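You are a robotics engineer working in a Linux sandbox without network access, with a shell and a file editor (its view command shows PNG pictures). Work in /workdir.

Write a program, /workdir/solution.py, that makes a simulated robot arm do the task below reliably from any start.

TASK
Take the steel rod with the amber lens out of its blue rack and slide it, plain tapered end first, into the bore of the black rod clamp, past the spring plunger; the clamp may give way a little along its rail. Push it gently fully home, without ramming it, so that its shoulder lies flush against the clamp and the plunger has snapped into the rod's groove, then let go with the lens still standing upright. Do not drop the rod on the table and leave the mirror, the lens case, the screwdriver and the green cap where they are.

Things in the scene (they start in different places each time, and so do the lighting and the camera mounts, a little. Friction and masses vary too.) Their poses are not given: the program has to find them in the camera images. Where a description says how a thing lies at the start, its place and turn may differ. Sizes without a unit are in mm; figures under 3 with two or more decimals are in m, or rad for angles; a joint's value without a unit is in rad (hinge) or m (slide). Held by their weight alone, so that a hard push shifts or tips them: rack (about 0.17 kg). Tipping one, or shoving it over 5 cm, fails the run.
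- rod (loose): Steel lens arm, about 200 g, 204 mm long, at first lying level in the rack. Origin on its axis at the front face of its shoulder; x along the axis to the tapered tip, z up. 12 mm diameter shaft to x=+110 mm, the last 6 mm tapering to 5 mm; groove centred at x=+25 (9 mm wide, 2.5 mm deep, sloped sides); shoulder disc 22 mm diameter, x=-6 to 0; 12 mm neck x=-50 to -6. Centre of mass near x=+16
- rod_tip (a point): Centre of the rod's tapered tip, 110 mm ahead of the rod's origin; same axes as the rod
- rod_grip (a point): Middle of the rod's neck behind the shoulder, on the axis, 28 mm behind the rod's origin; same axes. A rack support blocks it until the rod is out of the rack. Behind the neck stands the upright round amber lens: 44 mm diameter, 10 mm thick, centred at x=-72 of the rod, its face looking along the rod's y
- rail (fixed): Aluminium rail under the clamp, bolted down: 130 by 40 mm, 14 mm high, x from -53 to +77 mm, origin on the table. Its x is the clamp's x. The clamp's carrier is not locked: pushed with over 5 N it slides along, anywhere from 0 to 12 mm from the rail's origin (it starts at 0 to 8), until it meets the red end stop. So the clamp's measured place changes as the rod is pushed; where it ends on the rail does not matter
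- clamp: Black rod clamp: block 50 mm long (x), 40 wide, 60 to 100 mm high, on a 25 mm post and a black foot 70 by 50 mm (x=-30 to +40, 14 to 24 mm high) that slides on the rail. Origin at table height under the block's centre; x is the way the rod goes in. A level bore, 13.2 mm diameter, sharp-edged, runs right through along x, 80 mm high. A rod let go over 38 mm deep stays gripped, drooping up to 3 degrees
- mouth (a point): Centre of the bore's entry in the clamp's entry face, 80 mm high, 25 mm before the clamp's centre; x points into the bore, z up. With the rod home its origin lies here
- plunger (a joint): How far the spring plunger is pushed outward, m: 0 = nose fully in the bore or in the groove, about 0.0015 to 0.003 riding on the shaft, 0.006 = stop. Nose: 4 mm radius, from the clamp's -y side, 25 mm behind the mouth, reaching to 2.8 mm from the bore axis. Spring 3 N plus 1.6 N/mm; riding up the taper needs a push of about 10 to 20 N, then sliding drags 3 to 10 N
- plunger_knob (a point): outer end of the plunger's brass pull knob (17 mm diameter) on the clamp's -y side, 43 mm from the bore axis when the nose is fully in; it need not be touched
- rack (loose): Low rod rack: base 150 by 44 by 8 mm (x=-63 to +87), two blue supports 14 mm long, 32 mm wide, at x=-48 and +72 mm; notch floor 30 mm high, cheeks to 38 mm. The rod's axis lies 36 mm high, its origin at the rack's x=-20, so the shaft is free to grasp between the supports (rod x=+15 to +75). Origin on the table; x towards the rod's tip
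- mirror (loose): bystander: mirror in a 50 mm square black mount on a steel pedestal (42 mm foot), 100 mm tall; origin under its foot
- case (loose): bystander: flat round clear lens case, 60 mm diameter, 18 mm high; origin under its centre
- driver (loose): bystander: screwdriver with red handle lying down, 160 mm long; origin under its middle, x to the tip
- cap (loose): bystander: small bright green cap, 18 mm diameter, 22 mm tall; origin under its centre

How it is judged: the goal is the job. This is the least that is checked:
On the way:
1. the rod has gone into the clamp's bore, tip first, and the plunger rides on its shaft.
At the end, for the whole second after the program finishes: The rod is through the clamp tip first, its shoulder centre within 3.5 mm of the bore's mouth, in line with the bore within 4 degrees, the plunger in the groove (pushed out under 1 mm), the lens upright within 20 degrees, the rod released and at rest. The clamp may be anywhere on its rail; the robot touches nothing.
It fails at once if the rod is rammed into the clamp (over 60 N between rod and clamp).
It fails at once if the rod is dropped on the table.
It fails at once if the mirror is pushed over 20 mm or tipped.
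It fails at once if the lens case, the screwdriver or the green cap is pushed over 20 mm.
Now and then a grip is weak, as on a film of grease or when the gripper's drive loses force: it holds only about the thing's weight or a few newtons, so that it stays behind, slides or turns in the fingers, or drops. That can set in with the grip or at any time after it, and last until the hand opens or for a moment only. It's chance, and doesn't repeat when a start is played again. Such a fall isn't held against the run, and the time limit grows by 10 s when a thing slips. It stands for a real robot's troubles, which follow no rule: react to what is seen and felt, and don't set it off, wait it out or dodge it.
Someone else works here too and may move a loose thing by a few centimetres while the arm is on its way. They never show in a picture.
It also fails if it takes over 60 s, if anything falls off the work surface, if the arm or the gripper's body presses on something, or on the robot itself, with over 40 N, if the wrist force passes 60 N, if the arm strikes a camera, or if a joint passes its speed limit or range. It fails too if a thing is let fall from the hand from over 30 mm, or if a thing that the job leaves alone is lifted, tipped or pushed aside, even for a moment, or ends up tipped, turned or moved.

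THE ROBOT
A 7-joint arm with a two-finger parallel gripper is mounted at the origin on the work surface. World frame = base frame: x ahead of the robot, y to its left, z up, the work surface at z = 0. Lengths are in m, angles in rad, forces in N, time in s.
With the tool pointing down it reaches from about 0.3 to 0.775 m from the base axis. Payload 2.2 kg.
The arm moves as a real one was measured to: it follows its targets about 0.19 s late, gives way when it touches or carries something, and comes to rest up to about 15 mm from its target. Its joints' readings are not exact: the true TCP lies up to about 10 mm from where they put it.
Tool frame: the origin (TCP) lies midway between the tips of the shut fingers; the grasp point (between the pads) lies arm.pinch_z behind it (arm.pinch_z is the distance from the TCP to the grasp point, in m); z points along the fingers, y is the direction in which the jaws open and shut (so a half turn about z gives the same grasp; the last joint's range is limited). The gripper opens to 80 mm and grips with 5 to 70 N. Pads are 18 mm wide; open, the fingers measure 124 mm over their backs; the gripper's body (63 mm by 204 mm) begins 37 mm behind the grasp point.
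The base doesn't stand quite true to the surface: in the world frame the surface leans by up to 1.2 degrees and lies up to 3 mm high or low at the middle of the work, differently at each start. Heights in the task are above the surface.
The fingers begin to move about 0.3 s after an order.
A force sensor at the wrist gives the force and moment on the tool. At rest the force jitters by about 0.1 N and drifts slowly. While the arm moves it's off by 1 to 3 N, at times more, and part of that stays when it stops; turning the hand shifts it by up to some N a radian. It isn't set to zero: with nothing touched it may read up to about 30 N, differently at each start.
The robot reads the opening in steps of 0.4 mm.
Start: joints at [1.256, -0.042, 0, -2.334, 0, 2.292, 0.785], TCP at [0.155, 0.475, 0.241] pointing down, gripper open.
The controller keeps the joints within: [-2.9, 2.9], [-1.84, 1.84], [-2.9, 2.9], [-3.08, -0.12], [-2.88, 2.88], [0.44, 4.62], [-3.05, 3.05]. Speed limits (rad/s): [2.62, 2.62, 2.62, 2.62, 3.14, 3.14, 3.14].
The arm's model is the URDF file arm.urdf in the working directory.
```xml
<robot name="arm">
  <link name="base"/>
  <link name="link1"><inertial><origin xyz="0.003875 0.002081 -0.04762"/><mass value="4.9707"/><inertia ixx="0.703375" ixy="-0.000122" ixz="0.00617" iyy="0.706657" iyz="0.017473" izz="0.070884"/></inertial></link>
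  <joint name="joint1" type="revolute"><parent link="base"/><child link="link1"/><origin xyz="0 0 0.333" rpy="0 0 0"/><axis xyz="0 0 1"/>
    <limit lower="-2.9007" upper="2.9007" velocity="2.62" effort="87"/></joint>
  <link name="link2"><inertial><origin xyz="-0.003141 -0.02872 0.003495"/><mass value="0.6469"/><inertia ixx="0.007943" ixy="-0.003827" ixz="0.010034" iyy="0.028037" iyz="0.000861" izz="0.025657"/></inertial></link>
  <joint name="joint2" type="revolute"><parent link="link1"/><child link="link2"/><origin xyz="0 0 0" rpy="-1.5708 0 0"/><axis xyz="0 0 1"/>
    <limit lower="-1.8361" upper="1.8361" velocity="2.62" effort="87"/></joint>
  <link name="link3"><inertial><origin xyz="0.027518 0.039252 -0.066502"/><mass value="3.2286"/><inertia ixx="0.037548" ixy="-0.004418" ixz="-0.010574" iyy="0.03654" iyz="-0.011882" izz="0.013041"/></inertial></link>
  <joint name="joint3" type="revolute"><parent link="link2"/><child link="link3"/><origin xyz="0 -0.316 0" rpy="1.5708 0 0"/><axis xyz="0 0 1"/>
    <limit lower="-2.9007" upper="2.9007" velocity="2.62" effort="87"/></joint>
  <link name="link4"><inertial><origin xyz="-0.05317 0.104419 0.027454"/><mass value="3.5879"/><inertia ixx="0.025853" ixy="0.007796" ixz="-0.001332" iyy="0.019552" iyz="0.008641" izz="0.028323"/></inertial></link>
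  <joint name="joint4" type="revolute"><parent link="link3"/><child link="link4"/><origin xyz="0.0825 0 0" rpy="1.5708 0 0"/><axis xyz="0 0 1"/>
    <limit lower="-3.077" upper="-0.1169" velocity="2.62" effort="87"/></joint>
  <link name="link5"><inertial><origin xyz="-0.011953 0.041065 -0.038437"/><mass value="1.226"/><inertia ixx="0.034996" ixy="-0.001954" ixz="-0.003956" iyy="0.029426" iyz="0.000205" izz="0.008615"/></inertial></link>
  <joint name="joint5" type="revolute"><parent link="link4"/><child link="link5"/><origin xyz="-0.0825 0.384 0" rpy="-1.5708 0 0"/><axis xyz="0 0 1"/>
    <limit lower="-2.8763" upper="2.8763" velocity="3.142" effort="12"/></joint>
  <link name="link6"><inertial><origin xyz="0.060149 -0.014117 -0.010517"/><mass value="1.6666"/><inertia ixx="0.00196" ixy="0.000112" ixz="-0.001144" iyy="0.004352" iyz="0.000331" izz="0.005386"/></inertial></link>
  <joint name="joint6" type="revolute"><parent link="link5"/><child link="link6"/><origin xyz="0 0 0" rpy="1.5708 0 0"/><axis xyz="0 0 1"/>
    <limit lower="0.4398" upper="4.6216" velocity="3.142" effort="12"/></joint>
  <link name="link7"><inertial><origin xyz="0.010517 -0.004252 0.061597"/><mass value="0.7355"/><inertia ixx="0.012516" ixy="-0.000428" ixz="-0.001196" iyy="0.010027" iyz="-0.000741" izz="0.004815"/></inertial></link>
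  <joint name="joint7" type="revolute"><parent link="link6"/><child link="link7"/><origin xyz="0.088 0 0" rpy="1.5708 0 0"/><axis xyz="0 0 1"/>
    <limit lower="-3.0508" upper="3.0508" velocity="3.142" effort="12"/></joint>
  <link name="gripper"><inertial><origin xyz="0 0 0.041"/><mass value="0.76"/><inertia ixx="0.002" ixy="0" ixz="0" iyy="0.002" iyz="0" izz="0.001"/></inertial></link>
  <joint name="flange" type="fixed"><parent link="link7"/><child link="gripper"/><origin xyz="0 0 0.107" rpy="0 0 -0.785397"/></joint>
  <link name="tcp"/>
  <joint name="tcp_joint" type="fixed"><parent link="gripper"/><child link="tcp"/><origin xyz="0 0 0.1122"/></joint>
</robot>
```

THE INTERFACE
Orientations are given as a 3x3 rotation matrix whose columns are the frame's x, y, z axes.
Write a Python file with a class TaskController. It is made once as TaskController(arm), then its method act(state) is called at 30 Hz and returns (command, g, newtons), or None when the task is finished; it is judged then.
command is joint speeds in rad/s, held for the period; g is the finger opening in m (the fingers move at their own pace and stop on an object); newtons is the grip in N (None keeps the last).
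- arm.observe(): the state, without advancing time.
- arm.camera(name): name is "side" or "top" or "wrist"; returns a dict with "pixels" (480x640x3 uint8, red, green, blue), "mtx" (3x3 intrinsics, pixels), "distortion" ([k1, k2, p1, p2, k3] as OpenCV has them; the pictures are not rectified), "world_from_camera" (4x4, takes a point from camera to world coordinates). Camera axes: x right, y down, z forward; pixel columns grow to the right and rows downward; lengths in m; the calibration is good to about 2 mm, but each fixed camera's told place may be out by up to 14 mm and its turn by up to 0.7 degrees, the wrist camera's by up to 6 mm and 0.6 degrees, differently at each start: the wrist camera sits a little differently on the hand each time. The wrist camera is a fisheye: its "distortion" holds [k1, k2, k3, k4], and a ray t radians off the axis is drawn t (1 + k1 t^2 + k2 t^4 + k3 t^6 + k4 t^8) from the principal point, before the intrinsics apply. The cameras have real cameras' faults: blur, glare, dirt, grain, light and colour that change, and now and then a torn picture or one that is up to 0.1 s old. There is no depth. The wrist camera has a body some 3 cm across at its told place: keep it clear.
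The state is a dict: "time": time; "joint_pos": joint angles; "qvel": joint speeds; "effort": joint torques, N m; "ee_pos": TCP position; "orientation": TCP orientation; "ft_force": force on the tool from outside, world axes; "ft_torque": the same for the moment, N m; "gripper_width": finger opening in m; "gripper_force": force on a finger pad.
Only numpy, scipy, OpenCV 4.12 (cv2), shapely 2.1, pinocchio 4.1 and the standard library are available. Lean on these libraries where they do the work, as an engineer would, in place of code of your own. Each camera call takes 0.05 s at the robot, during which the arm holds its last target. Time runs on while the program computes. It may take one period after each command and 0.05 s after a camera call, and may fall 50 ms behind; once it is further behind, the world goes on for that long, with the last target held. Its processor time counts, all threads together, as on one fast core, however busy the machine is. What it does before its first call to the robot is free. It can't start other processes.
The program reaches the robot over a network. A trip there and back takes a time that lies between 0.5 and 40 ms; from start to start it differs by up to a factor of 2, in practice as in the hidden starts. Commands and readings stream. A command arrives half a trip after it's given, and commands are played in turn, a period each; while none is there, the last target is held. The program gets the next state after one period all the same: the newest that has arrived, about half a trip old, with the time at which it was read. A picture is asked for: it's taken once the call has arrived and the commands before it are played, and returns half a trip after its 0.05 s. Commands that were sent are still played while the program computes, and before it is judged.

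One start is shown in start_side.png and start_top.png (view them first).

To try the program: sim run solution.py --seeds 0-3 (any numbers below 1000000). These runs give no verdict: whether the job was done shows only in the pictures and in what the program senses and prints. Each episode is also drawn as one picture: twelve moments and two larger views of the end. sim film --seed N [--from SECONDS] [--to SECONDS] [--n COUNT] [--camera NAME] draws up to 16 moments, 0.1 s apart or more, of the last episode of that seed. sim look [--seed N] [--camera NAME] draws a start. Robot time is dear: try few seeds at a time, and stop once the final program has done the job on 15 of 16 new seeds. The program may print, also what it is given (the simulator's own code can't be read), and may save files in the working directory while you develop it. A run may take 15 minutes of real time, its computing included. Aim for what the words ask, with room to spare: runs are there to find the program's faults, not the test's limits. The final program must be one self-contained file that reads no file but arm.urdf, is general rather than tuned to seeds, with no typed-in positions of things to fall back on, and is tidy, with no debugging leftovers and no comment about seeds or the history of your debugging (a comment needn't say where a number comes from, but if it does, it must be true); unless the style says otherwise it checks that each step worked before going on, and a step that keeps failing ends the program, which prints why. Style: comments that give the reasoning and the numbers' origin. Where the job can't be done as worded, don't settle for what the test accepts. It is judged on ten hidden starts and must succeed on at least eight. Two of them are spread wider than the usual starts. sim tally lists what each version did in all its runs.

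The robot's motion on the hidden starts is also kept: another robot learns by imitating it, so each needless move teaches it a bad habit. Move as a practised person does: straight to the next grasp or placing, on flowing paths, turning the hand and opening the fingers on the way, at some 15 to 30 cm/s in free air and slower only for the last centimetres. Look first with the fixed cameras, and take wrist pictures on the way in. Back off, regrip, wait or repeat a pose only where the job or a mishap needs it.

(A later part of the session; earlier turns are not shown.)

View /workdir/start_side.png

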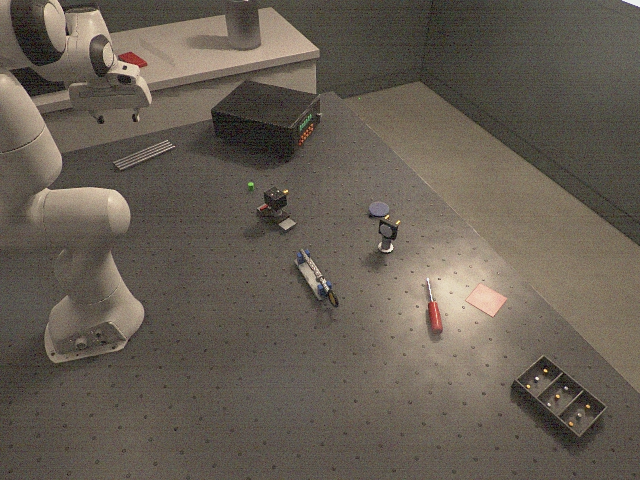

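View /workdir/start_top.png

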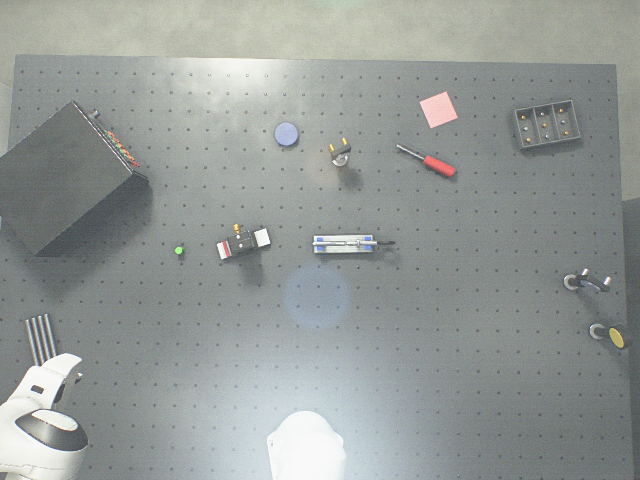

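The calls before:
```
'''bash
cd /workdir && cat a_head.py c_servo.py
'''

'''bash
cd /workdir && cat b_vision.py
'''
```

```text
"""Take the lens rod from its rack and seat it in the rod clamp.

In the rack only the shaft is free, and the shaft is what goes into the bore, so the job takes two grips:
by the shaft until the clamp holds the rod, then by the neck to push it home.

The top camera gives rough places. The wrist camera, taking pictures on the way, gives exact ones: edge
models of the things are fitted to its pictures. Fingers, rod and clamp are all measured with that one
camera, so its mounting error and the joints' reading errors largely cancel.

The job is a generator that yields one command per period. Picture analysis is cut into short slices that
run between commands, so that the arm need not stop for it.

Lengths are in m, except in the shape models, which are in mm like the task's description.
"""
from collections import deque
from dataclasses import dataclass
from functools import cached_property

import cv2
import numpy as np
import pinocchio as pin
from scipy.interpolate import BSpline

cv2.setNumThreads(1)  # the time of all threads is charged, so more of them gain nothing

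DT = 1 / 30
MM = 1e-3
DEG = np.pi / 180
X, Y, Z = np.eye(3)


class Failure(Exception):
    """A step that can't be made to work; the text says why."""


class Setback(Exception):
    """A mishap after which the job can be taken up again."""


# ---------------------------------------------------------------- frames

def frame(position=(0, 0, 0), rotation=np.eye(3)):
    T = np.eye(4)
    T[:3, :3], T[:3, 3] = rotation, position
    return T


def turn(vector):
    return pin.exp3(np.asarray(vector, float))


def inverse(T):
    return frame(-T[:3, :3].T @ T[:3, 3], T[:3, :3].T)


def apply(T, points):
    return points @ T[:3, :3].T + T[:3, 3]


def heading(T):
    return np.arctan2(T[1, 0], T[0, 0])


def unit(v):
    return v / (np.linalg.norm(v, axis=-1, keepdims=True) + 1e-12)


def capped(v, length):
    return v * min(1.0, length / (np.linalg.norm(v) + 1e-12))


# ---------------------------------------------------------------- motion

class Servo:
    """Makes the soft arm follow a tool pose closely.

    The robot pulls its joints to their targets through springs, so leading the target by torque / stiffness
    applies that torque. That is used to cancel inertia, damping, friction and load, and to push with a chosen
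    force. Springs, dampers, delay and friction are rounded fits to torques logged in free motion."""

    JOINT_SPRING = np.diag([40.0, 30, 50, 25, 35, 25, 10])
    JOINT_DAMPER = np.diag([4.0, 6, 5, 5, 3, 2, 1])
    FLANGE_SPRING = np.diag([400.0, 400, 400, 15, 15, 15])
    FLANGE_DAMPER = np.diag([37.0, 37, 37, 2, 2, 2])
    DELAY = 0.095
    FRICTION = np.array([0.5, 0.8, 0.0, 0.6, 0.35, 0.42, 0.27])  # N m; below the real, or the arm would hunt
    PUSH_STIFFNESS = 700.0  # N/m, about the arm's own
    MAX_SPEED = 2.0  # rad/s; the lowest limit is 2.62

    def __init__(self):
        self.model = pin.buildModelFromUrdf("arm.urdf")
        self.data = self.model.createData()
        self.tcp, self.flange = self.model.getFrameId("tcp"), self.model.getFrameId("gripper")
        self.rate, self.integral, self.leftover = np.zeros((3, 7))
        self.error = np.zeros(6)  # reference minus actual tool pose: shift and turn
        self.history = deque(maxlen=12)
        self.goal = self.reference = self.target = None

    def jacobian(self, q, link):
        return pin.computeFrameJacobian(self.model, self.data, q, link, pin.LOCAL_WORLD_ALIGNED)

    @staticmethod
    def joint_motion(jacobian, twist):
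        """Six joints are enough here: joint 3 stays still, which keeps the elbow up."""
        return np.linalg.solve(np.vstack([jacobian, np.eye(7)[2]]), np.r_[twist, 0])

    def solve(self, pose, q, margin):
        """The joint angles near `q` for that tool pose, or None if there are none `margin` inside the limits."""
        for _ in range(25):
            pin.framesForwardKinematics(self.model, self.data, q)
            now = self.data.oMf[self.tcp]
            twist = np.r_[pose[:3, 3] - now.translation, pin.log3(pose[:3, :3] @ now.rotation.T)]
            if np.linalg.norm(twist) < 1e-6:
                room = np.minimum(q - self.model.lowerPositionLimit, self.model.upperPositionLimit - q)
                return q if room.min() > margin else None
            q = q + capped(self.joint_motion(self.jacobian(q, self.tcp), twist), 0.4)
        return None

    def reaches(self, pose):
        """With enough to spare for the way there and for leading the targets."""
        return self.solve(pose, self.goal, 0.25) is not None

    def rest_at(self, q):
        """Start afresh from where the arm is."""
        self.goal, self.reference, self.rate = q.copy(), q.copy(), np.zeros(7)
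        self.history.clear()
        if self.target is None:
            self.target = q.copy()

    def command(self, state, pose, clock, dt, load, push=None):
        """Joint speeds for one period. `load` is a force for the tool to exert. With `push` = (direction,
        limit), lag in that direction becomes a pure force of at most `limit`, and the arm stays soft across."""
        q = state["joint_pos"]
        last, self.goal = self.goal, self.solve(pose, self.goal, 0.04)
        if self.goal is None:
            raise Failure("the way leads out of the arm's reach")
        rate_before = self.rate
        for share in np.arange(1, 9) / 8:  # a critically damped filter (25 rad/s) rounds off starts and stops
            wanted = last + share * (self.goal - last)
            self.rate = self.rate + (625 * (wanted - self.reference) - 50 * self.rate) * dt / 8
            self.reference = self.reference + self.rate * dt / 8
        self.history.append((clock, *self.reference))
        times, *past = np.array(self.history).T
        lag = np.array([np.interp(state["time"] - self.DELAY, times, joint) for joint in past]) - q

        flange, tool = self.jacobian(q, self.flange), self.jacobian(q, self.tcp)
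        spring = self.JOINT_SPRING + flange.T @ self.FLANGE_SPRING @ flange
        damper = self.JOINT_DAMPER + flange.T @ self.FLANGE_DAMPER @ flange
        self.error = tool @ lag
        error = self.joint_motion(tool, self.error)
        torque = damper @ self.rate + pin.rnea(self.model, self.data, q, self.rate, (self.rate - rate_before) / dt)
        torque -= pin.computeGeneralizedGravity(self.model, self.data, q)
        if push is None:
            # The integral learns only at low speed, where an error in the delay doesn't pass for lag.
            slow = 1 / (1 + (np.linalg.norm(tool[:3] @ self.rate) / 0.08) ** 2)
            self.integral = (self.integral + 3 * slow * dt * spring @ error).clip(-1.5, 1.5)
            torque += 0.45 * slow * spring @ error
        else:
            direction, limit = push
            behind = self.error[:3] @ direction
            axial = self.joint_motion(tool, np.r_[behind * direction, 0, 0, 0])
            error -= axial
            torque -= spring @ axial
            load = load + direction * min(self.PUSH_STIFFNESS * behind, limit - load @ direction)
        torque += self.integral + self.FRICTION * np.tanh((self.rate + 3 * error) / 0.008)
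        pads = -0.01 * state["orientation"][:, 2]  # where the load acts, seen from the TCP
        torque += tool.T @ np.r_[load, np.cross(pads, load)]

        target = (self.reference + np.linalg.solve(spring, torque)).clip(
            self.model.lowerPositionLimit + 0.02, self.model.upperPositionLimit - 0.02)
        # After a fresh start, fade over from the old target.
        self.leftover = 0.7 * (self.target - target if len(self.history) == 1 else self.leftover)
        speeds = (target + self.leftover - self.target) / DT
        speeds /= max(1.0, np.abs(speeds).max() / self.MAX_SPEED)
        self.target = self.target + speeds * DT
        return speeds


class Path:
    """A smooth curve from one tool pose to another, drawn towards the `via` points. The hand turns between
    `turning[0]` after the start and `turning[1]` before the end."""

    def __init__(self, start, end, via=(), turning=(0.0, 0.0)):
        points = np.array([start[:3, 3], *via, end[:3, 3]])
        degree = min(3, len(points) - 1)
        knots = np.r_[[0] * degree, np.linspace(0, 1, len(points) - degree + 1), [1] * degree]
        self.points = BSpline(knots, points, degree)(np.linspace(0, 1, 400))
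        self.start, self.end = start, end
        self.swing = pin.log3(end[:3, :3] @ start[:3, :3].T)
        self.distances = np.r_[0, np.cumsum(np.linalg.norm(np.diff(self.points, axis=0), axis=1) + 1e-9)]
        self.length = max(self.distances[-1], 0.05 * np.linalg.norm(self.swing))  # so a turn on the spot has one too
        self.distances *= self.length / self.distances[-1]
        self.turning = min(turning[0], 0.25 * self.length), self.length - min(turning[1], 0.3 * self.length)
        # The turn peaks at 1.5 times its mean rate; this speed keeps that peak under 1.3 rad/s.
        self.top_speed = 1.3 / 1.5 * (self.turning[1] - self.turning[0]) / (np.linalg.norm(self.swing) + 1e-9)

    def at(self, distance):
        u = np.interp(distance, self.turning, (0, 1))
        return frame([np.interp(distance, self.distances, c) for c in self.points.T],
                     turn(self.swing * u * u * (3 - 2 * u)) @ self.start[:3, :3])
```

```text
# ---------------------------------------------------------------- shape models (mm)

# What an edge should look like: colour inside minus colour outside, as red, green, blue.
ANY, BRIGHT, DARK, BLUE, BRASS = (0, 0, 0), (1, 1, 1), (-1, -1, -1), (-1, 0, 1), (1, 0, -1)


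class Outline:
    """Points along the edges of a thing as seen from `eye`, and the solids that may hide them."""

    def __init__(self, eye, focal_length):
        self.eye = eye
        self.pixel = np.linalg.norm(eye) / focal_length  # mm that one pixel covers there
        self.origin = np.zeros(3)  # added to the coordinates of the parts that follow
        self.slides = 0.0  # 1 for parts that follow the model's one sliding freedom
        self.segments, self.boxes, self.cylinders = [], [], []

    def line(self, a, b, outward, look, weight=1.0):
        self.segments.append((*(self.origin + a), *(self.origin + b), *outward, *look, weight, self.slides))

    def box(self, low, high, look=ANY, weight=1.0, crease=0.5, bevel=0.0, underside=True):
        """Silhouette edges have `look`; edges between two visible faces may have any contrast."""
        corners = np.array([low, high], float) + [[bevel], [-bevel]]
        self.boxes.append(corners + self.origin + [[0.2], [-0.2]])
        eye = self.eye - self.origin
        facing = (eye < corners[0], eye > corners[1])
        for k, i, j in ((0, 1, 2), (1, 0, 2), (2, 0, 1)) if weight else ():
            for si, sj in ((0, 0), (0, 1), (1, 0), (1, 1)):
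                faces = int(facing[si][i]) + int(facing[sj][j])
                if faces == 0 or (faces == 2 and not crease) or (j == 2 and sj == 0 and not underside):
                    continue
                a, out = corners[0].copy(), np.zeros(3)
                a[i], a[j] = corners[si, i], corners[sj, j]
                out[i], out[j] = 2 * si - 1, 2 * sj - 1
                if faces == 1:  # the line of sight grazes the bevel where its normal is square to that line
                    out[i] *= abs(eye[j] - a[j])
                    out[j] *= abs(eye[i] - a[i])
                out /= np.hypot(out[i], out[j]) + 1e-9
                a += bevel * out
                b = a.copy()
                b[k] = corners[1, k]
                self.line(a, b, out, look if faces == 1 else ANY, weight * (1 if faces == 1 else crease))

    def arc(self, centre, axis, radius, look, weight=1.0, half=None):
        """A circle about a coordinate axis, or only the half of it that lies towards `half`."""
        u, v = np.delete(np.eye(3), axis, 0)
        for angle in np.arange(12) * np.pi / 6:
            out = np.cos(angle) * u + np.sin(angle) * v
            if half is None or out @ half > 0:
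                along = (np.cos(angle) * v - np.sin(angle) * u) * radius * np.pi / 12
                middle = centre + 0.99 * radius * out  # the straight piece then straddles the circle
                self.line(middle - along, middle + along, out, look, weight)

    def cone(self, start, axis, length, radii, look=ANY, weight=1.0, ends=False):
        """A cylinder or cone along a coordinate axis: its flanks and, with `ends`, its ends' outline."""
        direction = np.eye(3)[axis]
        start = np.array(start, float)
        end = start + length * direction
        self.cylinders.append((start + self.origin, axis, length, min(radii) - 0.4))
        sight = self.eye - self.origin - start
        ahead = sight[axis]
        sight[axis] = 0
        distance = np.linalg.norm(sight)
        sight /= distance + 1e-9
        if weight and distance > max(radii):
            lean = max(radii) / distance
            side = np.cross(direction, sight) * np.sqrt(1 - lean ** 2)
            for out in (lean * sight + side, lean * sight - side):
                self.line(start + radii[0] * out, end + radii[1] * out, out, look, weight)
        if ends:
            self.arc(start, axis, radii[0], look, weight, sight if ahead > 0 else -sight)
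            self.arc(end, axis, radii[1], look, weight, sight if ahead < length else -sight)

    def samples(self):
        """Points some 4 pixels apart: place, tangent, outward direction, look, weight, sliding share."""
        rows = np.array(self.segments)
        span = rows[:, 3:6] - rows[:, :3]
        pixels = np.linalg.norm(np.cross(span, unit(rows[:, :3] - self.eye)), axis=1) / self.pixel
        counts = np.clip(np.round(pixels / 4), 1, 20).astype(int)
        share = np.concatenate([(np.arange(n) + 0.5) / n for n in counts])
        rows[:, 12] *= np.minimum(1, pixels / 3)
        rows, span = np.repeat(rows, counts, 0), np.repeat(span, counts, 0)
        return rows[:, :3] + span * share[:, None], unit(span), rows[:, 6:9], rows[:, 9:12], rows[:, 12], rows[:, 13]

    def hides(self, points):
        """Which points have one of the solids between them and the eye."""
        ray = self.eye - points + 1e-9
        hidden = np.zeros(len(points), bool)
        for low, high in self.boxes:
            a, b = (low - points) / ray, (high - points) / ray
            hidden |= np.minimum(a, b).max(1).clip(0) < np.maximum(a, b).min(1).clip(None, 1)
        for start, axis, length, radius in self.cylinders:
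            offset, across = points - start, 1 - np.eye(3)[axis]
            a, b = (0.2 - offset[:, axis]) / ray[:, axis], (length - 0.2 - offset[:, axis]) / ray[:, axis]
            square = ray ** 2 @ across
            nearest = -(offset * ray) @ across / square
            chord = np.sqrt((nearest ** 2 - (offset ** 2 @ across - radius ** 2) / square).clip(0))
            hidden |= (np.maximum(np.minimum(a, b), nearest - chord).clip(0)
                       < np.minimum(np.maximum(a, b), nearest + chord))
        return hidden


# Sizes are the task's; those it doesn't give (marked "seen") were measured in wrist pictures.

def lens_shape(o, slide=0.0):
    """In the rod's frame: a black ring 8 mm wide around amber glass of 16 mm radius (both seen)."""
    o.cone((-52, 0, 0), 0, 46, (6, 6), weight=0)
    o.cone((-72, -4, 0), 1, 8, (22, 22), DARK, ends=True)
    if abs(o.eye[1]) > 0.25 * np.linalg.norm(o.eye):
        o.arc(np.array([-72, np.copysign(4, o.eye[1]), 0]), 1, 16, BRASS)


def steel_shape(o, slide=0.0, flanks=1.0):
    """The rod without its lens. Steel mirrors its surroundings, so its edges may have any contrast."""
    for start, length in ((-50, 44), (0, 20.5), (29.5, 37.5), (67, 37)):
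        o.cone((start, 0, 0), 0, length, (6, 6), weight=flanks)
    o.cone((-6, 0, 0), 0, 6, (11, 11), ends=True)
    o.cone((22.5, 0, 0), 0, 5, (3.5, 3.5))
    o.cone((104, 0, 0), 0, 6, (6, 2.5), weight=2)
    o.line((110, -2.5, 0), (110, 2.5, 0), X, ANY, 2)


def marks_shape(o, slide=0.0):
    """For placing the rod lengthwise: its flanks look the same all along, so they hardly count."""
    steel_shape(o, flanks=0.04)


def bored_shape(o, slide):
    """The same, with the clamp's block hiding the 50 mm of the rod that begin at `slide`."""
    o.box((slide, -20, -20), (slide + 50, 20, 21), weight=0)
    marks_shape(o)


def rack_shape(o, slide):
    """Rack and rod, in the frame of a rod in its proper place; the rod may lie `slide` further along."""
    o.origin = np.array([20.0, 0, -36])
    o.box((-63, -22, 0), (87, 22, 8), BRIGHT, crease=1, underside=False)
    for x in (-48, 72):
        o.box((x - 7, -16, 8), (x + 7, 16, 30), weight=0)
        for y in (-16, 7):  # the cheeks are 9 wide (seen)
            o.box((x - 7, y, 30), (x + 7, y + 9, 38), BLUE, weight=2, crease=0.25, underside=False)
    o.origin, o.slides = slide * X, 1.0
    steel_shape(o)
    lens_shape(o)


def clamp_shape(o, slide):
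    """In the mouth's frame. The rail's origin lies `slide` (-12 to 0) ahead of the clamp's."""
    o.origin = np.array([25.0, 0, -80])
    o.box((-25, -20, 60), (25, 20, 100), DARK, crease=0.2, bevel=1.5)  # bevel seen
    half = max(0.45, o.pixel)  # a thin white line runs along the top; blur makes it 2 pixels wide at least
    for side in (-1, 1):
        o.line((-23, side * half, 100), (23, side * half, 100), side * Y, BRIGHT)
        o.arc(np.array([0, side * 11, 101.5]), 2, 4, BRIGHT, 1.5)  # screw heads (seen)
    o.arc(np.array([-25, 0, 80]), 0, 6.6, DARK, 0.5)
    o.cone((0, -43, 80), 1, 13, (8.5, 8.5), BRASS)
    o.box((-30, -25, 14), (40, 25, 24), DARK, weight=0.4, crease=0)
    o.origin, o.slides = o.origin + slide * X, 1.0
    o.box((-53, -20, 0), (77, 20, 14), BRIGHT, crease=1, underside=False)


def finger_shape(o, gap):
    """The fingertips in the tool frame (all seen): a black pad on a white carrier."""
    pad = [(7.6, -3.5), (3.9, -2.0), (2.4, -4.9), (-3.0, -2.2), (-6.4, -4.8), (-7.7, -8.5), (-7.3, -18.1)]
    for s in (-1, 1):
        def at(x, y, z):
            return np.array([x, s * (gap / 2 + y), z])
        o.line(at(8.6, 8.1, -5.3), at(8.6, 8.1, -19), s * Y, DARK, 2)
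        o.line(at(8.6, 13.1, -5), at(8.6, 13.1, -19), s * Y, ANY)
        o.line(at(8.6, 14, -19.5), at(8.6, 25, -34.5), s * Y, ANY, 0.5)
        o.line(at(8.6, -1, -5.2), at(8.6, 8, -5.2), Z, DARK, 2)
        o.line(at(8.6, 8, -4.8), at(8.6, 13, -4.8), Z, ANY)
        o.line(at(-7.9, -0.9, -19), at(-7.9, 7, -19), -Z, DARK)
        o.line(at(-7.9, 7.4, -19), at(8.6, 7.4, -19), s * Y, DARK)
        for (x0, z0), (x1, z1) in zip(pad, pad[1:]):
            o.line(at(x0, -0.9, z0), at(x1, -0.9, z1), -s * Y, DARK)


def hand_solids(o, gap, holding):
    """What of the hand stands in the wrist camera's view, in the tool frame, with a little to spare."""
    o.box((-33, -104, -110), (33, 104, -58), weight=0)
    for s in (-1, 1):
        for width, low, high in ((16, -22, 1), (28, -60, -20)):
            near, far = sorted((s * (gap / 2 - 2), s * (gap / 2 + width)))
            o.box((-11, near, low), (11, far, high), weight=0)
    if holding is not None:
        o.cone(holding[:3, 3] / MM - 60 * X, 0, 172, (8, 8), weight=0)


# Colour spots for finding a thing roughly: x, y, z, colour, weight; the first spot anchors the search.
# Each list is in the frame of the thing's shape model, whose height above the table comes first.
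RACK_SPOTS = 36, (
    [(x, y, 2, "blue", 3) for x in (92, -28) for y in (-11.5, 11.5)]
    + [(x, y, -28, "light", 0.5) for x in (5, 30, 55) for y in (-16, 16)]
    + [(x, y, -36, "light", -0.4) for x in (5, 55) for y in (-30, 30)]
    + [(x, y, 0, "blue", -0.7) for x in (-42, 30, 77, 107) for y in (-11.5, 11.5)]
    + [(x, y, 2, "blue", -0.7) for x in (92, -28) for y in (-25, 0, 25)]
    + [(x, 0, z, "light", -1) for x, z in ((-60, 18), (-72, 20), (-84, 16))])
CLAMP_SPOTS = 80, (
    [(25, -37, 4, "brass", 5)]
    + [(79, y, -58, "red", 1.2) for y in (-12, 0, 12)]
    + [(x, y, -66, "light", 0.8) for x in (-23, 92) for y in (-13, 13)]
    + [(x, y, 20, "light", -0.6) for x in (8, 42) for y in (-12, 12)]
    + [(25, y, 21, "light", 0.4) for y in (-11, 11)]
    + [(x, y, -80, "light", -0.4) for x in (-23, 92) for y in (-28, 28)]
    + [(x, y, 10, "brass", -0.8) for x, y in ((8, -37), (42, -37), (25, -54), (25, -10), (25, 10))])
MIRROR_SPOTS = 75, (
    [(-16, y, 17, "brass", 4) for y in (-17, 17)]
    + [(-1, y, 25, "light", -0.7) for y in (-18, 0, 18)]
    + [(x, y, 22, "brass", -0.7) for x, y in ((-16, 0), (0, -17), (0, 17), (-34, -17), (-34, 17), (-16, -33), (-16, 33))]
    + [(14, 0, -70, "light", 0.7)])
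# Rows of five points across the rod's back; the first four rows lie just beyond the ends of the steel.
GLEAM = MM * np.array([(x, y, 6 if y == 0 else 2) for x in (-60, -54, 114, 119, -46, -38, -26, -14, 8, 16, 35, 48, 61, 74, 86, 97, 104)
                       for y in (-8, -5.5, 0, 5.5, 8)])


# ---------------------------------------------------------------- pictures

@dataclass
class Fix:
    """Where a thing was found. `score` runs from 0 to 1: how much of its model the picture bears out."""
    pose: np.ndarray
    slide: float = 0.0
    score: float = 0.0
    extent: float = 0.0  # summed weight of the model's edge points that were in view
    by_colour: bool = False  # the thing's colours vouch for the place, however blurred its edges

    @property
    def evidence(self):
        """For choosing between rival fits; edges met by chance score about 0.25."""
        return (self.score - 0.25) * self.extent


class View:
    """One picture. For the wrist camera, `hand` is (tool pose, finger gap, rod's pose in the tool or None)."""

    def __init__(self, shot, pose, hand=None, speed=0.0):
        self.pixels, self.matrix, self.distortion = shot["pixels"], shot["mtx"], np.ravel(shot["distortion"])
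        self.shot, self.pose, self.told, self.hand, self.speed = shot, pose, pose, hand, speed

    def project(self, points):
        """Written out because OpenCV's projections also work out Jacobians, too slow for the searches."""
        x, y, z = cv2.split(cv2.transform(points.reshape(1, -1, 3), inverse(self.pose)[:3]))
        off = np.sqrt(x * x + y * y) + 1e-12
        k = self.distortion.tolist()
        if self.hand:
            t = np.minimum(np.arctan2(off, z), 1.9)
            s = t * t
            scale = t * (1 + s * (k[0] + s * (k[1] + s * (k[2] + s * k[3])))) / off
        else:  # tangential distortion is far below these cameras' mounting errors
            t = off / np.maximum(z, 0.1)
            s = t * t
            scale = t * (1 + s * (k[0] + s * (k[1] + s * k[4]))) / off
        return cv2.transform(cv2.merge([x * scale, y * scale]), self.matrix[:2]).reshape(*points.shape[:-1], 2)

    def on_plane(self, pixels, height):
        undistort = cv2.fisheye.undistortPoints if self.hand else cv2.undistortPoints
        flat = undistort(np.asarray(pixels, float).reshape(-1, 1, 2), self.matrix, self.distortion)[:, 0]
        rays = np.c_[flat, np.ones(len(flat))] @ self.pose[:3, :3].T
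        return self.pose[:3, 3] + rays * ((height - self.pose[2, 3]) / np.minimum(rays[:, 2:], -1e-3))

    def sees(self, points):
        uv = self.project(points)
        seen = ((uv > 3) & (uv < (636, 476))).all(1)
        if self.hand:
            tool, gap, holding = self.hand
            solids = Outline(apply(inverse(tool), self.pose[:3, 3]) / MM, self.matrix[0, 0])
            hand_solids(solids, gap / MM, holding)
            seen &= ~solids.hides(apply(inverse(tool), points) / MM)
        return seen

    @cached_property
    def smooth(self):
        return cv2.GaussianBlur(self.pixels.astype(np.float32), (5, 5), 0.7)

    @cached_property
    def brightness(self):
        """The square root evens out contrast between dim and bright pictures."""
        return cv2.GaussianBlur(cv2.sqrt(self.pixels[..., 1].astype(np.float32) + 5), (0, 0), 1.2)

    @cached_property
    def shading(self):
        """Change of brightness down the picture, which is along a held rod."""
        return cv2.Sobel(self.brightness, -1, 0, 1)

    @cached_property
    def colours(self):
        """Colour evidence against the local median, which takes out colour casts, glare and shade."""
        small = cv2.medianBlur(cv2.resize(self.pixels, (80, 60), interpolation=cv2.INTER_AREA), 21 if self.hand else 9)
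< truncated lines 289-338 >
...is None:  # in front of the robot and not far outside its reach
        distance = np.linalg.norm(anchors, axis=1)
        anchors = anchors[(distance > 0.2) & (distance < 0.9) & (anchors[:, 0] > 0.1)]
    else:
        anchors = anchors[np.linalg.norm(anchors - apply(near, points[0])[:2], axis=1) < reach]
    if len(anchors) == 0:
        return Fix(frame())
    angles = np.arange(-swing, swing + 1e-6, 4 * DEG) + (0 if near is None else heading(near))
    first = np.unique(np.round(anchors / (3 * MM)) @ (1, 4096), return_index=True)[1]
    anchors = anchors[np.sort(first)[:300 if near is None else 120]]
    places = anchors[:, None] - placed(points[:1], angles[:, None] * Z)[:, 0, :2]
    poses = np.c_[places.reshape(-1, 2), np.tile(angles, len(anchors))]
    scores = []
    for k in range(0, len(poses), 3000):
        scores.extend(rate(poses[k:k + 3000]))
        yield
    noise = np.random.default_rng(0)
    for scale in (1.0, 0.6, 0.3):  # polish the best few
        best = poses[np.argsort(scores)[-20:]]
        poses = np.r_[best, noise.normal(np.repeat(best, 20, 0), scale * np.array([2 * MM, 2 * MM, 2 * DEG]))]
        scores = rate(poses)
    x, y, angle = poses[scores.argmax()]
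    rotation = turn(angle * Z) if near is None else turn((angle - heading(near)) * Z) @ near[:3, :3]
    return Fix(frame((x, y, height), rotation), score=float(scores.max()))


class Edges:
    """The edge points of a shape model that a picture should show, and where it should show them."""

    def __init__(self, view, shape, pose, slide):
        outline = Outline(apply(inverse(pose), view.pose[:3, 3]) / MM, view.matrix[0, 0])
        shape(outline, slide / MM)
        data = outline.samples()
        seen = ~outline.hides(data[0]) & view.sees(apply(pose, data[0] * MM))
        self.enough = seen.sum() >= 12
        if not self.enough:
            return
        points, tangent, outward, self.look, self.weight, slides = (a[seen] for a in data)
        self.points = points * MM
        self.uv = view.project(apply(pose, self.points))
        gradient = (view.project(apply(pose, self.points[:, None] + 1e-5 * np.eye(3))) - self.uv[:, None]) / 1e-5
        self.along = unit(np.einsum("nk,nkc->nc", tangent, gradient))
        self.normal = self.along[:, ::-1] * (1, -1)
        self.normal *= np.where(np.einsum("nk,nkc,nc->n", outward, gradient, self.normal) < 0, -1, 1)[:, None]
        # Pixels that each point moves across its edge, per unit of the model's shift, turn and slide.
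        shift = np.einsum("nkc,nc->nk", gradient, self.normal)
        self.jacobian = np.c_[shift, np.cross(self.points, shift), shift[:, 0] * slides]
        nx, ny = self.normal.T
        self.wanted = (np.c_[nx * nx - ny * ny, 2 * nx * ny] * self.weight[:, None]).astype(np.float32)  # of edge_field


def fit_best(view, shape, guesses, spread, keep=4):
    """Rank many guesses by how well their edges overlie the picture's, fit the first few, return the best."""
    overlaps = []
    for k, guess in enumerate(guesses):
        edges = Edges(view, shape, guess.pose, guess.slide)
        overlaps.append((lookup(view.edge_field, edges.uv[None] / 2) * edges.wanted).sum() if edges.enough else -np.inf)
        if k % 3 == 0:
            yield
    fits = []
    for k in np.argsort(overlaps)[-keep:]:
        fits.append((yield from fit_edges(view, shape, guesses[k], spread)))
    return max(fits, key=lambda fix: fix.evidence)


def sweep_edges(view, shape, guess, reach, swing):
    """The pose, within `reach` and `swing` of the guess on the table, whose edges best overlie the picture's."""
    edges = Edges(view, shape, guess.pose, guess.slide)
    if not edges.enough:
        return guess
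    field = view.edge_field
    some = slice(None, None, 1 + len(edges.weight) // 100)
    wanted = edges.wanted[some]
    centre = apply(guess.pose, edges.points.mean(0)) * (1, 1, 0)
    points = apply(guess.pose, edges.points[some]) - centre
    shifts, angles = np.arange(-reach, reach + 1e-6, 1.5 * MM), np.arange(-swing, swing + 1e-6, 3 * DEG)
    poses = np.stack(np.meshgrid(shifts, shifts, angles), -1).reshape(-1, 3) + centre
    scores = []
    for k in range(0, len(poses), 1500):
        yield
        scores.extend(np.einsum("pnc,nc->p", lookup(field, view.project(placed(points, poses[k:k + 1500])) / 2), wanted))
    x, y, angle = poses[np.argmax(scores)]
    return Fix(frame((x, y, 0), turn(angle * Z)) @ frame(-centre) @ guess.pose, guess.slide)


def scan_edges(view, edges, reach):
    """Scan the picture across each edge point, `reach` pixels either way. Returns, along each scan, the
    strength (0 to 1) and the exact place of the edges met."""
    uv, normal, along, look = edges.uv, edges.normal, edges.along, edges.look
    steps = np.arange(-reach - 1.5, reach + 2)
    scan = uv[:, None] + steps[:, None] * normal[:, None]
    colour = sum(lookup(view.smooth, scan + k * along[:, None], cv2.BORDER_REPLICATE) for k in (-1.3, 0, 1.3)) / 3
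    drop = colour[:, :-1] - colour[:, 1:]
    size = np.sqrt(np.einsum("nsc,nsc->ns", drop, drop))
    before, here, after = size[:, :-2], size[:, 1:-1], size[:, 2:]
    peak = (here > before) & (here >= after)
    grain = 1 + 3 * np.percentile(size, 35)
    strength = peak * here ** 2 / (here ** 2 + grain ** 2)
    # Sharpening halos flank every strong edge: a peak counts less beside a stronger one.
    strength *= here / (cv2.dilate(here, np.ones((1, 7), np.uint8)) + 1e-6)
    strength *= np.where(np.einsum("nsc,nc->ns", drop[:, 1:-1], look) < 0, 0.3, 1)
    place = np.arange(-reach, reach + 1) + peak * 0.5 * (after - before) / np.maximum(2 * here - before - after, 1e-6)
    return strength.astype(np.float32), place


def fit_edges(view, shape, guess, spread, pivot=(0, 0, 0)):
    """Fit a shape model to the picture's edges. `spread` holds the standard deviations of the guess: shift of
    the point `pivot` along the model's x, y, z (mm), turn about them (degrees), slide (mm)."""
    root = np.diag(np.array(spread) * (MM, MM, MM, DEG, DEG, DEG, MM))
    root[:3, 3:6] = pin.skew(np.array(pivot) * MM) @ root[3:6, 3:6]
    noise = np.random.default_rng(0)
    x = np.zeros(7)  # the correction, in standard deviations

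    def corrected():
        d = root @ x
        return guess.pose @ frame(d[:3], turn(d[3:6])), guess.slide + d[6]

    for reach, blurs, widths in ((18, (3.5, 2.5, 1.8, 1.3), (1.5, 1.2)), (6, (), (1.5, 1.2, 1.0, 0.8, 0.8, 0.7, 0.7))):
        edges = Edges(view, shape, *corrected())
        if not edges.enough:
            return Fix(guess.pose, guess.slide)
        weight, jacobian = edges.weight, edges.jacobian @ root
        strength, place = scan_edges(view, edges, reach)
        yield
        # A narrowing random search first, so that no edge is taken for its neighbour.
        step, scatter = np.zeros(7), np.eye(7)
        starts = np.arange(len(weight), dtype=np.int32) * strength.shape[1]
        for blur in blurs:
            field = cv2.GaussianBlur(strength, (2 * int(2.5 * blur) + 1, 1), blur, borderType=cv2.BORDER_CONSTANT)
            field = np.minimum(field * blur * 2.5, 1).ravel()
            trials = step + noise.normal(size=(500, 7)) @ scatter.T
            moved = cv2.gemm(trials.astype(np.float32), jacobian.T.astype(np.float32), 1, None, 0)
            index = (moved + (reach + 0.5)).clip(0, 2 * reach).astype(np.int32) + starts
            rating = np.einsum("tn,n->t", field[index], weight / weight.sum()) - 0.003 * ((x + trials) ** 2).sum(1)
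            best = trials[np.argsort(rating)[-20:]]
            step = best[-8:].mean(0)
            scatter = np.linalg.cholesky(1.3 * np.cov(best.T) + 1e-3 * np.eye(7))
        if blurs:
            yield
        # Then least squares, each point drawn to the edges near it. The variance of 2 pixels squared is
        # generous because the errors of points on one edge are not independent.
        for width in widths:
            pull = strength * np.exp(-0.5 * ((place - (jacobian @ step)[:, None]) / width) ** 2)
            support = pull.sum(1)
            target = (pull * place).sum(1) / (support + 1e-9)
            weighted = jacobian.T * (weight * support / (support + 0.3) / 2)
            step = np.linalg.solve(weighted @ jacobian + np.eye(7), weighted @ target - x)
        x += step
    return Fix(*corrected(), float(np.average(support.clip(0, 1), weights=weight)), weight.sum())


def find_table(view, guess):
    """The table's pose from its square grid of dark holes, or None. The grid fills the picture, so it gives
    height and tilt far better than any one thing does; the heights of rod and bore above it are known."""
    pitch = 50 * MM  # seen, as is the holes' radius of about 3 mm
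    eye = apply(inverse(guess), view.pose[:3, 3])
    blur = max(0.8, 0.55 * view.matrix[0, 0] * 3 * MM / eye[2])
    grey = cv2.log(cv2.cvtColor(view.pixels[:340], cv2.COLOR_RGB2GRAY).astype(np.float32) + 10)  # above the hand
    dark = cv2.GaussianBlur(grey, (0, 0), 2 * blur) - cv2.GaussianBlur(grey, (0, 0), blur)
    peaks = (dark == cv2.dilate(dark, np.ones((9, 9), np.uint8))) & (dark > max(0.02, 5 * np.median(np.abs(dark[::5, ::5]))))
    r, c = np.array(np.nonzero(peaks[4:-4, 60:-60])) + [[4], [60]]
    xx, yy = dark[r, c + 1] + dark[r, c - 1] - 2 * dark[r, c], dark[r + 1, c] + dark[r - 1, c] - 2 * dark[r, c]
    xy = (dark[r + 1, c + 1] + dark[r - 1, c - 1] - dark[r + 1, c - 1] - dark[r - 1, c + 1]) / 4
    gx, gy = (dark[r, c + 1] - dark[r, c - 1]) / 2, (dark[r + 1, c] - dark[r - 1, c]) / 2
    det = np.maximum(xx * yy - xy ** 2, 1e-12)
    smeared = view.speed > 0.12  # motion blur draws the holes out and makes their places less sure
    holes = np.c_[c - (yy * gx - xy * gy) / det, r - (xx * gy - xy * gx) / det]
    holes = holes[det > (0.07 if smeared else 0.18) * (xx + yy) ** 2]  # a round spot has 0.25, a line 0
    if len(holes) < 10:
        return None
    yield

    # The scale and turn at which the spots repeat best, and the phase of that repeat, give a first pose.
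    flat = (apply(inverse(guess), view.on_plane(holes, apply(guess, eye * (1, 1, 0))[2])) - eye) * (1, 1, 0)
    off_centre = np.linalg.norm(flat, axis=1) / eye[2]
    near = off_centre < 1.5
    angles, scales = np.arange(-3, 3.1, 0.5) * DEG, np.arange(0.88, 1.12, 0.01)
    turned = np.array([flat[near] @ turn(a * Z)[:, :2] for a in angles])
    phase = (turned[:, None] * scales[:, None, None] * 2 * np.pi / pitch).astype(np.float32)
    repeat = np.einsum("asnc,n->asc", np.cos(phase) + 1j * np.sin(phase), np.exp(-off_centre[near] ** 2))
    a, s = np.unravel_index(np.abs(repeat).sum(2).argmax(), repeat.shape[:2])
    table = (guess @ frame(eye * (1, 1, 1 - scales[s]), turn(angles[a] * Z))
             @ frame((*np.angle(repeat[a, s]) * pitch / (2 * np.pi), 0)))
    yield

    rays = view.on_plane(holes, 0.0) - view.pose[:3, 3]
    for extent, tolerance in ((1.2, 8 * MM), (1.5, 5 * MM), (1.9, 3 * MM), (1.9, 2 * MM), (1.9, 1.5 * MM)):
        eye, local = apply(inverse(table), view.pose[:3, 3]), rays @ table[:3, :3]
        spots = eye - local * eye[2] / local[:, 2:]
        nodes = np.round(spots / pitch) * pitch
        good = (np.linalg.norm(spots - nodes, axis=1) < tolerance) & (off_centre < extent)
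        if good.sum() < 6:
            return None
        nodes = nodes[good]
        uv = view.project(apply(table, nodes))
        shift = (view.project(apply(table, nodes[:, None] + 1e-5 * np.eye(3))) - uv[:, None]).swapaxes(1, 2) / 1e-5
        miss = holes[good] - uv
        size = np.linalg.norm(miss, axis=1)
        weight = np.repeat(1 / np.hypot(1, size / (2 * np.median(size) + 0.1)), 2)
        jacobian = np.concatenate([shift, np.cross(nodes[:, None], shift)], 2).reshape(-1, 6)
        step = np.linalg.lstsq(jacobian * weight[:, None], miss.ravel() * weight, rcond=None)[0]
        table = table @ frame(step[:3], turn(step[3:]))
    if good.sum() < 11 or np.median(size) > (1.2 if smeared else 0.8) or table[2, 2] < np.cos(4 * DEG):
        return None
    # All holes look alike: number them so that the table has moved least beneath the camera.
    moved = apply(inverse(guess), table[:3, 3])
    return table @ frame(-np.round(moved / pitch) * pitch * (1, 1, 0))


def rate_gleam(view, points):
    """How like the rod the picture is at each set of placed GLEAM points, up to 1. A loose rod's flanks mirror
    the table and vanish; what shows is a bright streak that ends at the tip and at the lens."""
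    level = lookup(view.brightness, view.project(points)).reshape(len(points), -1, 5)
    beside = np.maximum(np.minimum(level[..., 0], level[..., 1]), np.minimum(level[..., 3], level[..., 4]))
    streak = np.tanh((level[..., 2] - beside) / 2.5)
    return streak[:, 4:].mean(1) - 0.4 * streak[:, :4].clip(0).mean(1)


def rod_shift(before, after, use_taper):
    """How the rod has moved in the fingers between two pictures, from how its taper and its groove have moved.
    Returns the move (in the rod's frame), and the larger shift in pixels, or None if neither mark is recognised."""
    rod = before.hand[0] @ before.hand[2]
    view = View(before.shot, before.told, before.hand)
    pads = inverse(before.hand[2])[0, 3]
    shifts, likeness, rows = [], [], []
    for near, far in ((97, 111), (13, 34)):
        corners = np.array([(x, y, 3) for x in (near, far) for y in (-4.5, 4.5)]) * MM
        uv = view.project(apply(rod, corners)).round().astype(int).clip(45, (594, 434))
        (u0, v0), (u1, v1) = uv.min(0), uv.max(0) + 1
        match = cv2.matchTemplate(after.shading[v0 - 30:v1 + 30, u0 - 3:u1 + 3], before.shading[v0:v1, u0:u1],
                                  cv2.TM_CCOEFF_NORMED).max(1)
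        k = 1 + match[1:-1].argmax()
        low, top, high = match[k - 1:k + 2]
        shifts.append(k - 30 + np.clip(0.5 * (high - low) / max(2 * top - low - high, 1e-6), -1, 1))
        likeness.append(top)
        middle = corners.mean(0)
        here, along, up = view.project(apply(rod, np.array([middle, middle + MM * X, middle + MM * Z])))[:, 1]
        rows.append([along - here, up - here, (up - here) * (middle[0] - pads) / MM * DEG])
    # Two marks can't settle three unknowns. Weight is the main load, so the rod is taken to be likelier to
    # sink (3 mm) or to tip about the pads (1.5 degrees) than to slide lengthwise (0.7 mm).
    rows, prior = np.array(rows), np.diag([0.7, 3, 1.5]) ** 2
    known = np.array([use_taper and likeness[0] > 0.75, likeness[1] > 0.55])
    noise = np.diag(np.where(known, 0.25, 1e4))
    along, up, tip = prior @ rows.T @ np.linalg.solve(rows @ prior @ rows.T + noise, shifts)
    move = frame((pads + along * MM, 0, up * MM), turn(-tip * DEG * Y)) @ frame(-pads * X)
    return move, np.abs(shifts)[known].max() if known.any() else None


def finish(work):
    """Run interruptible work to its end at once."""
    try:
        while True:
            next(work)
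    except StopIteration as end:
        return end.value
```

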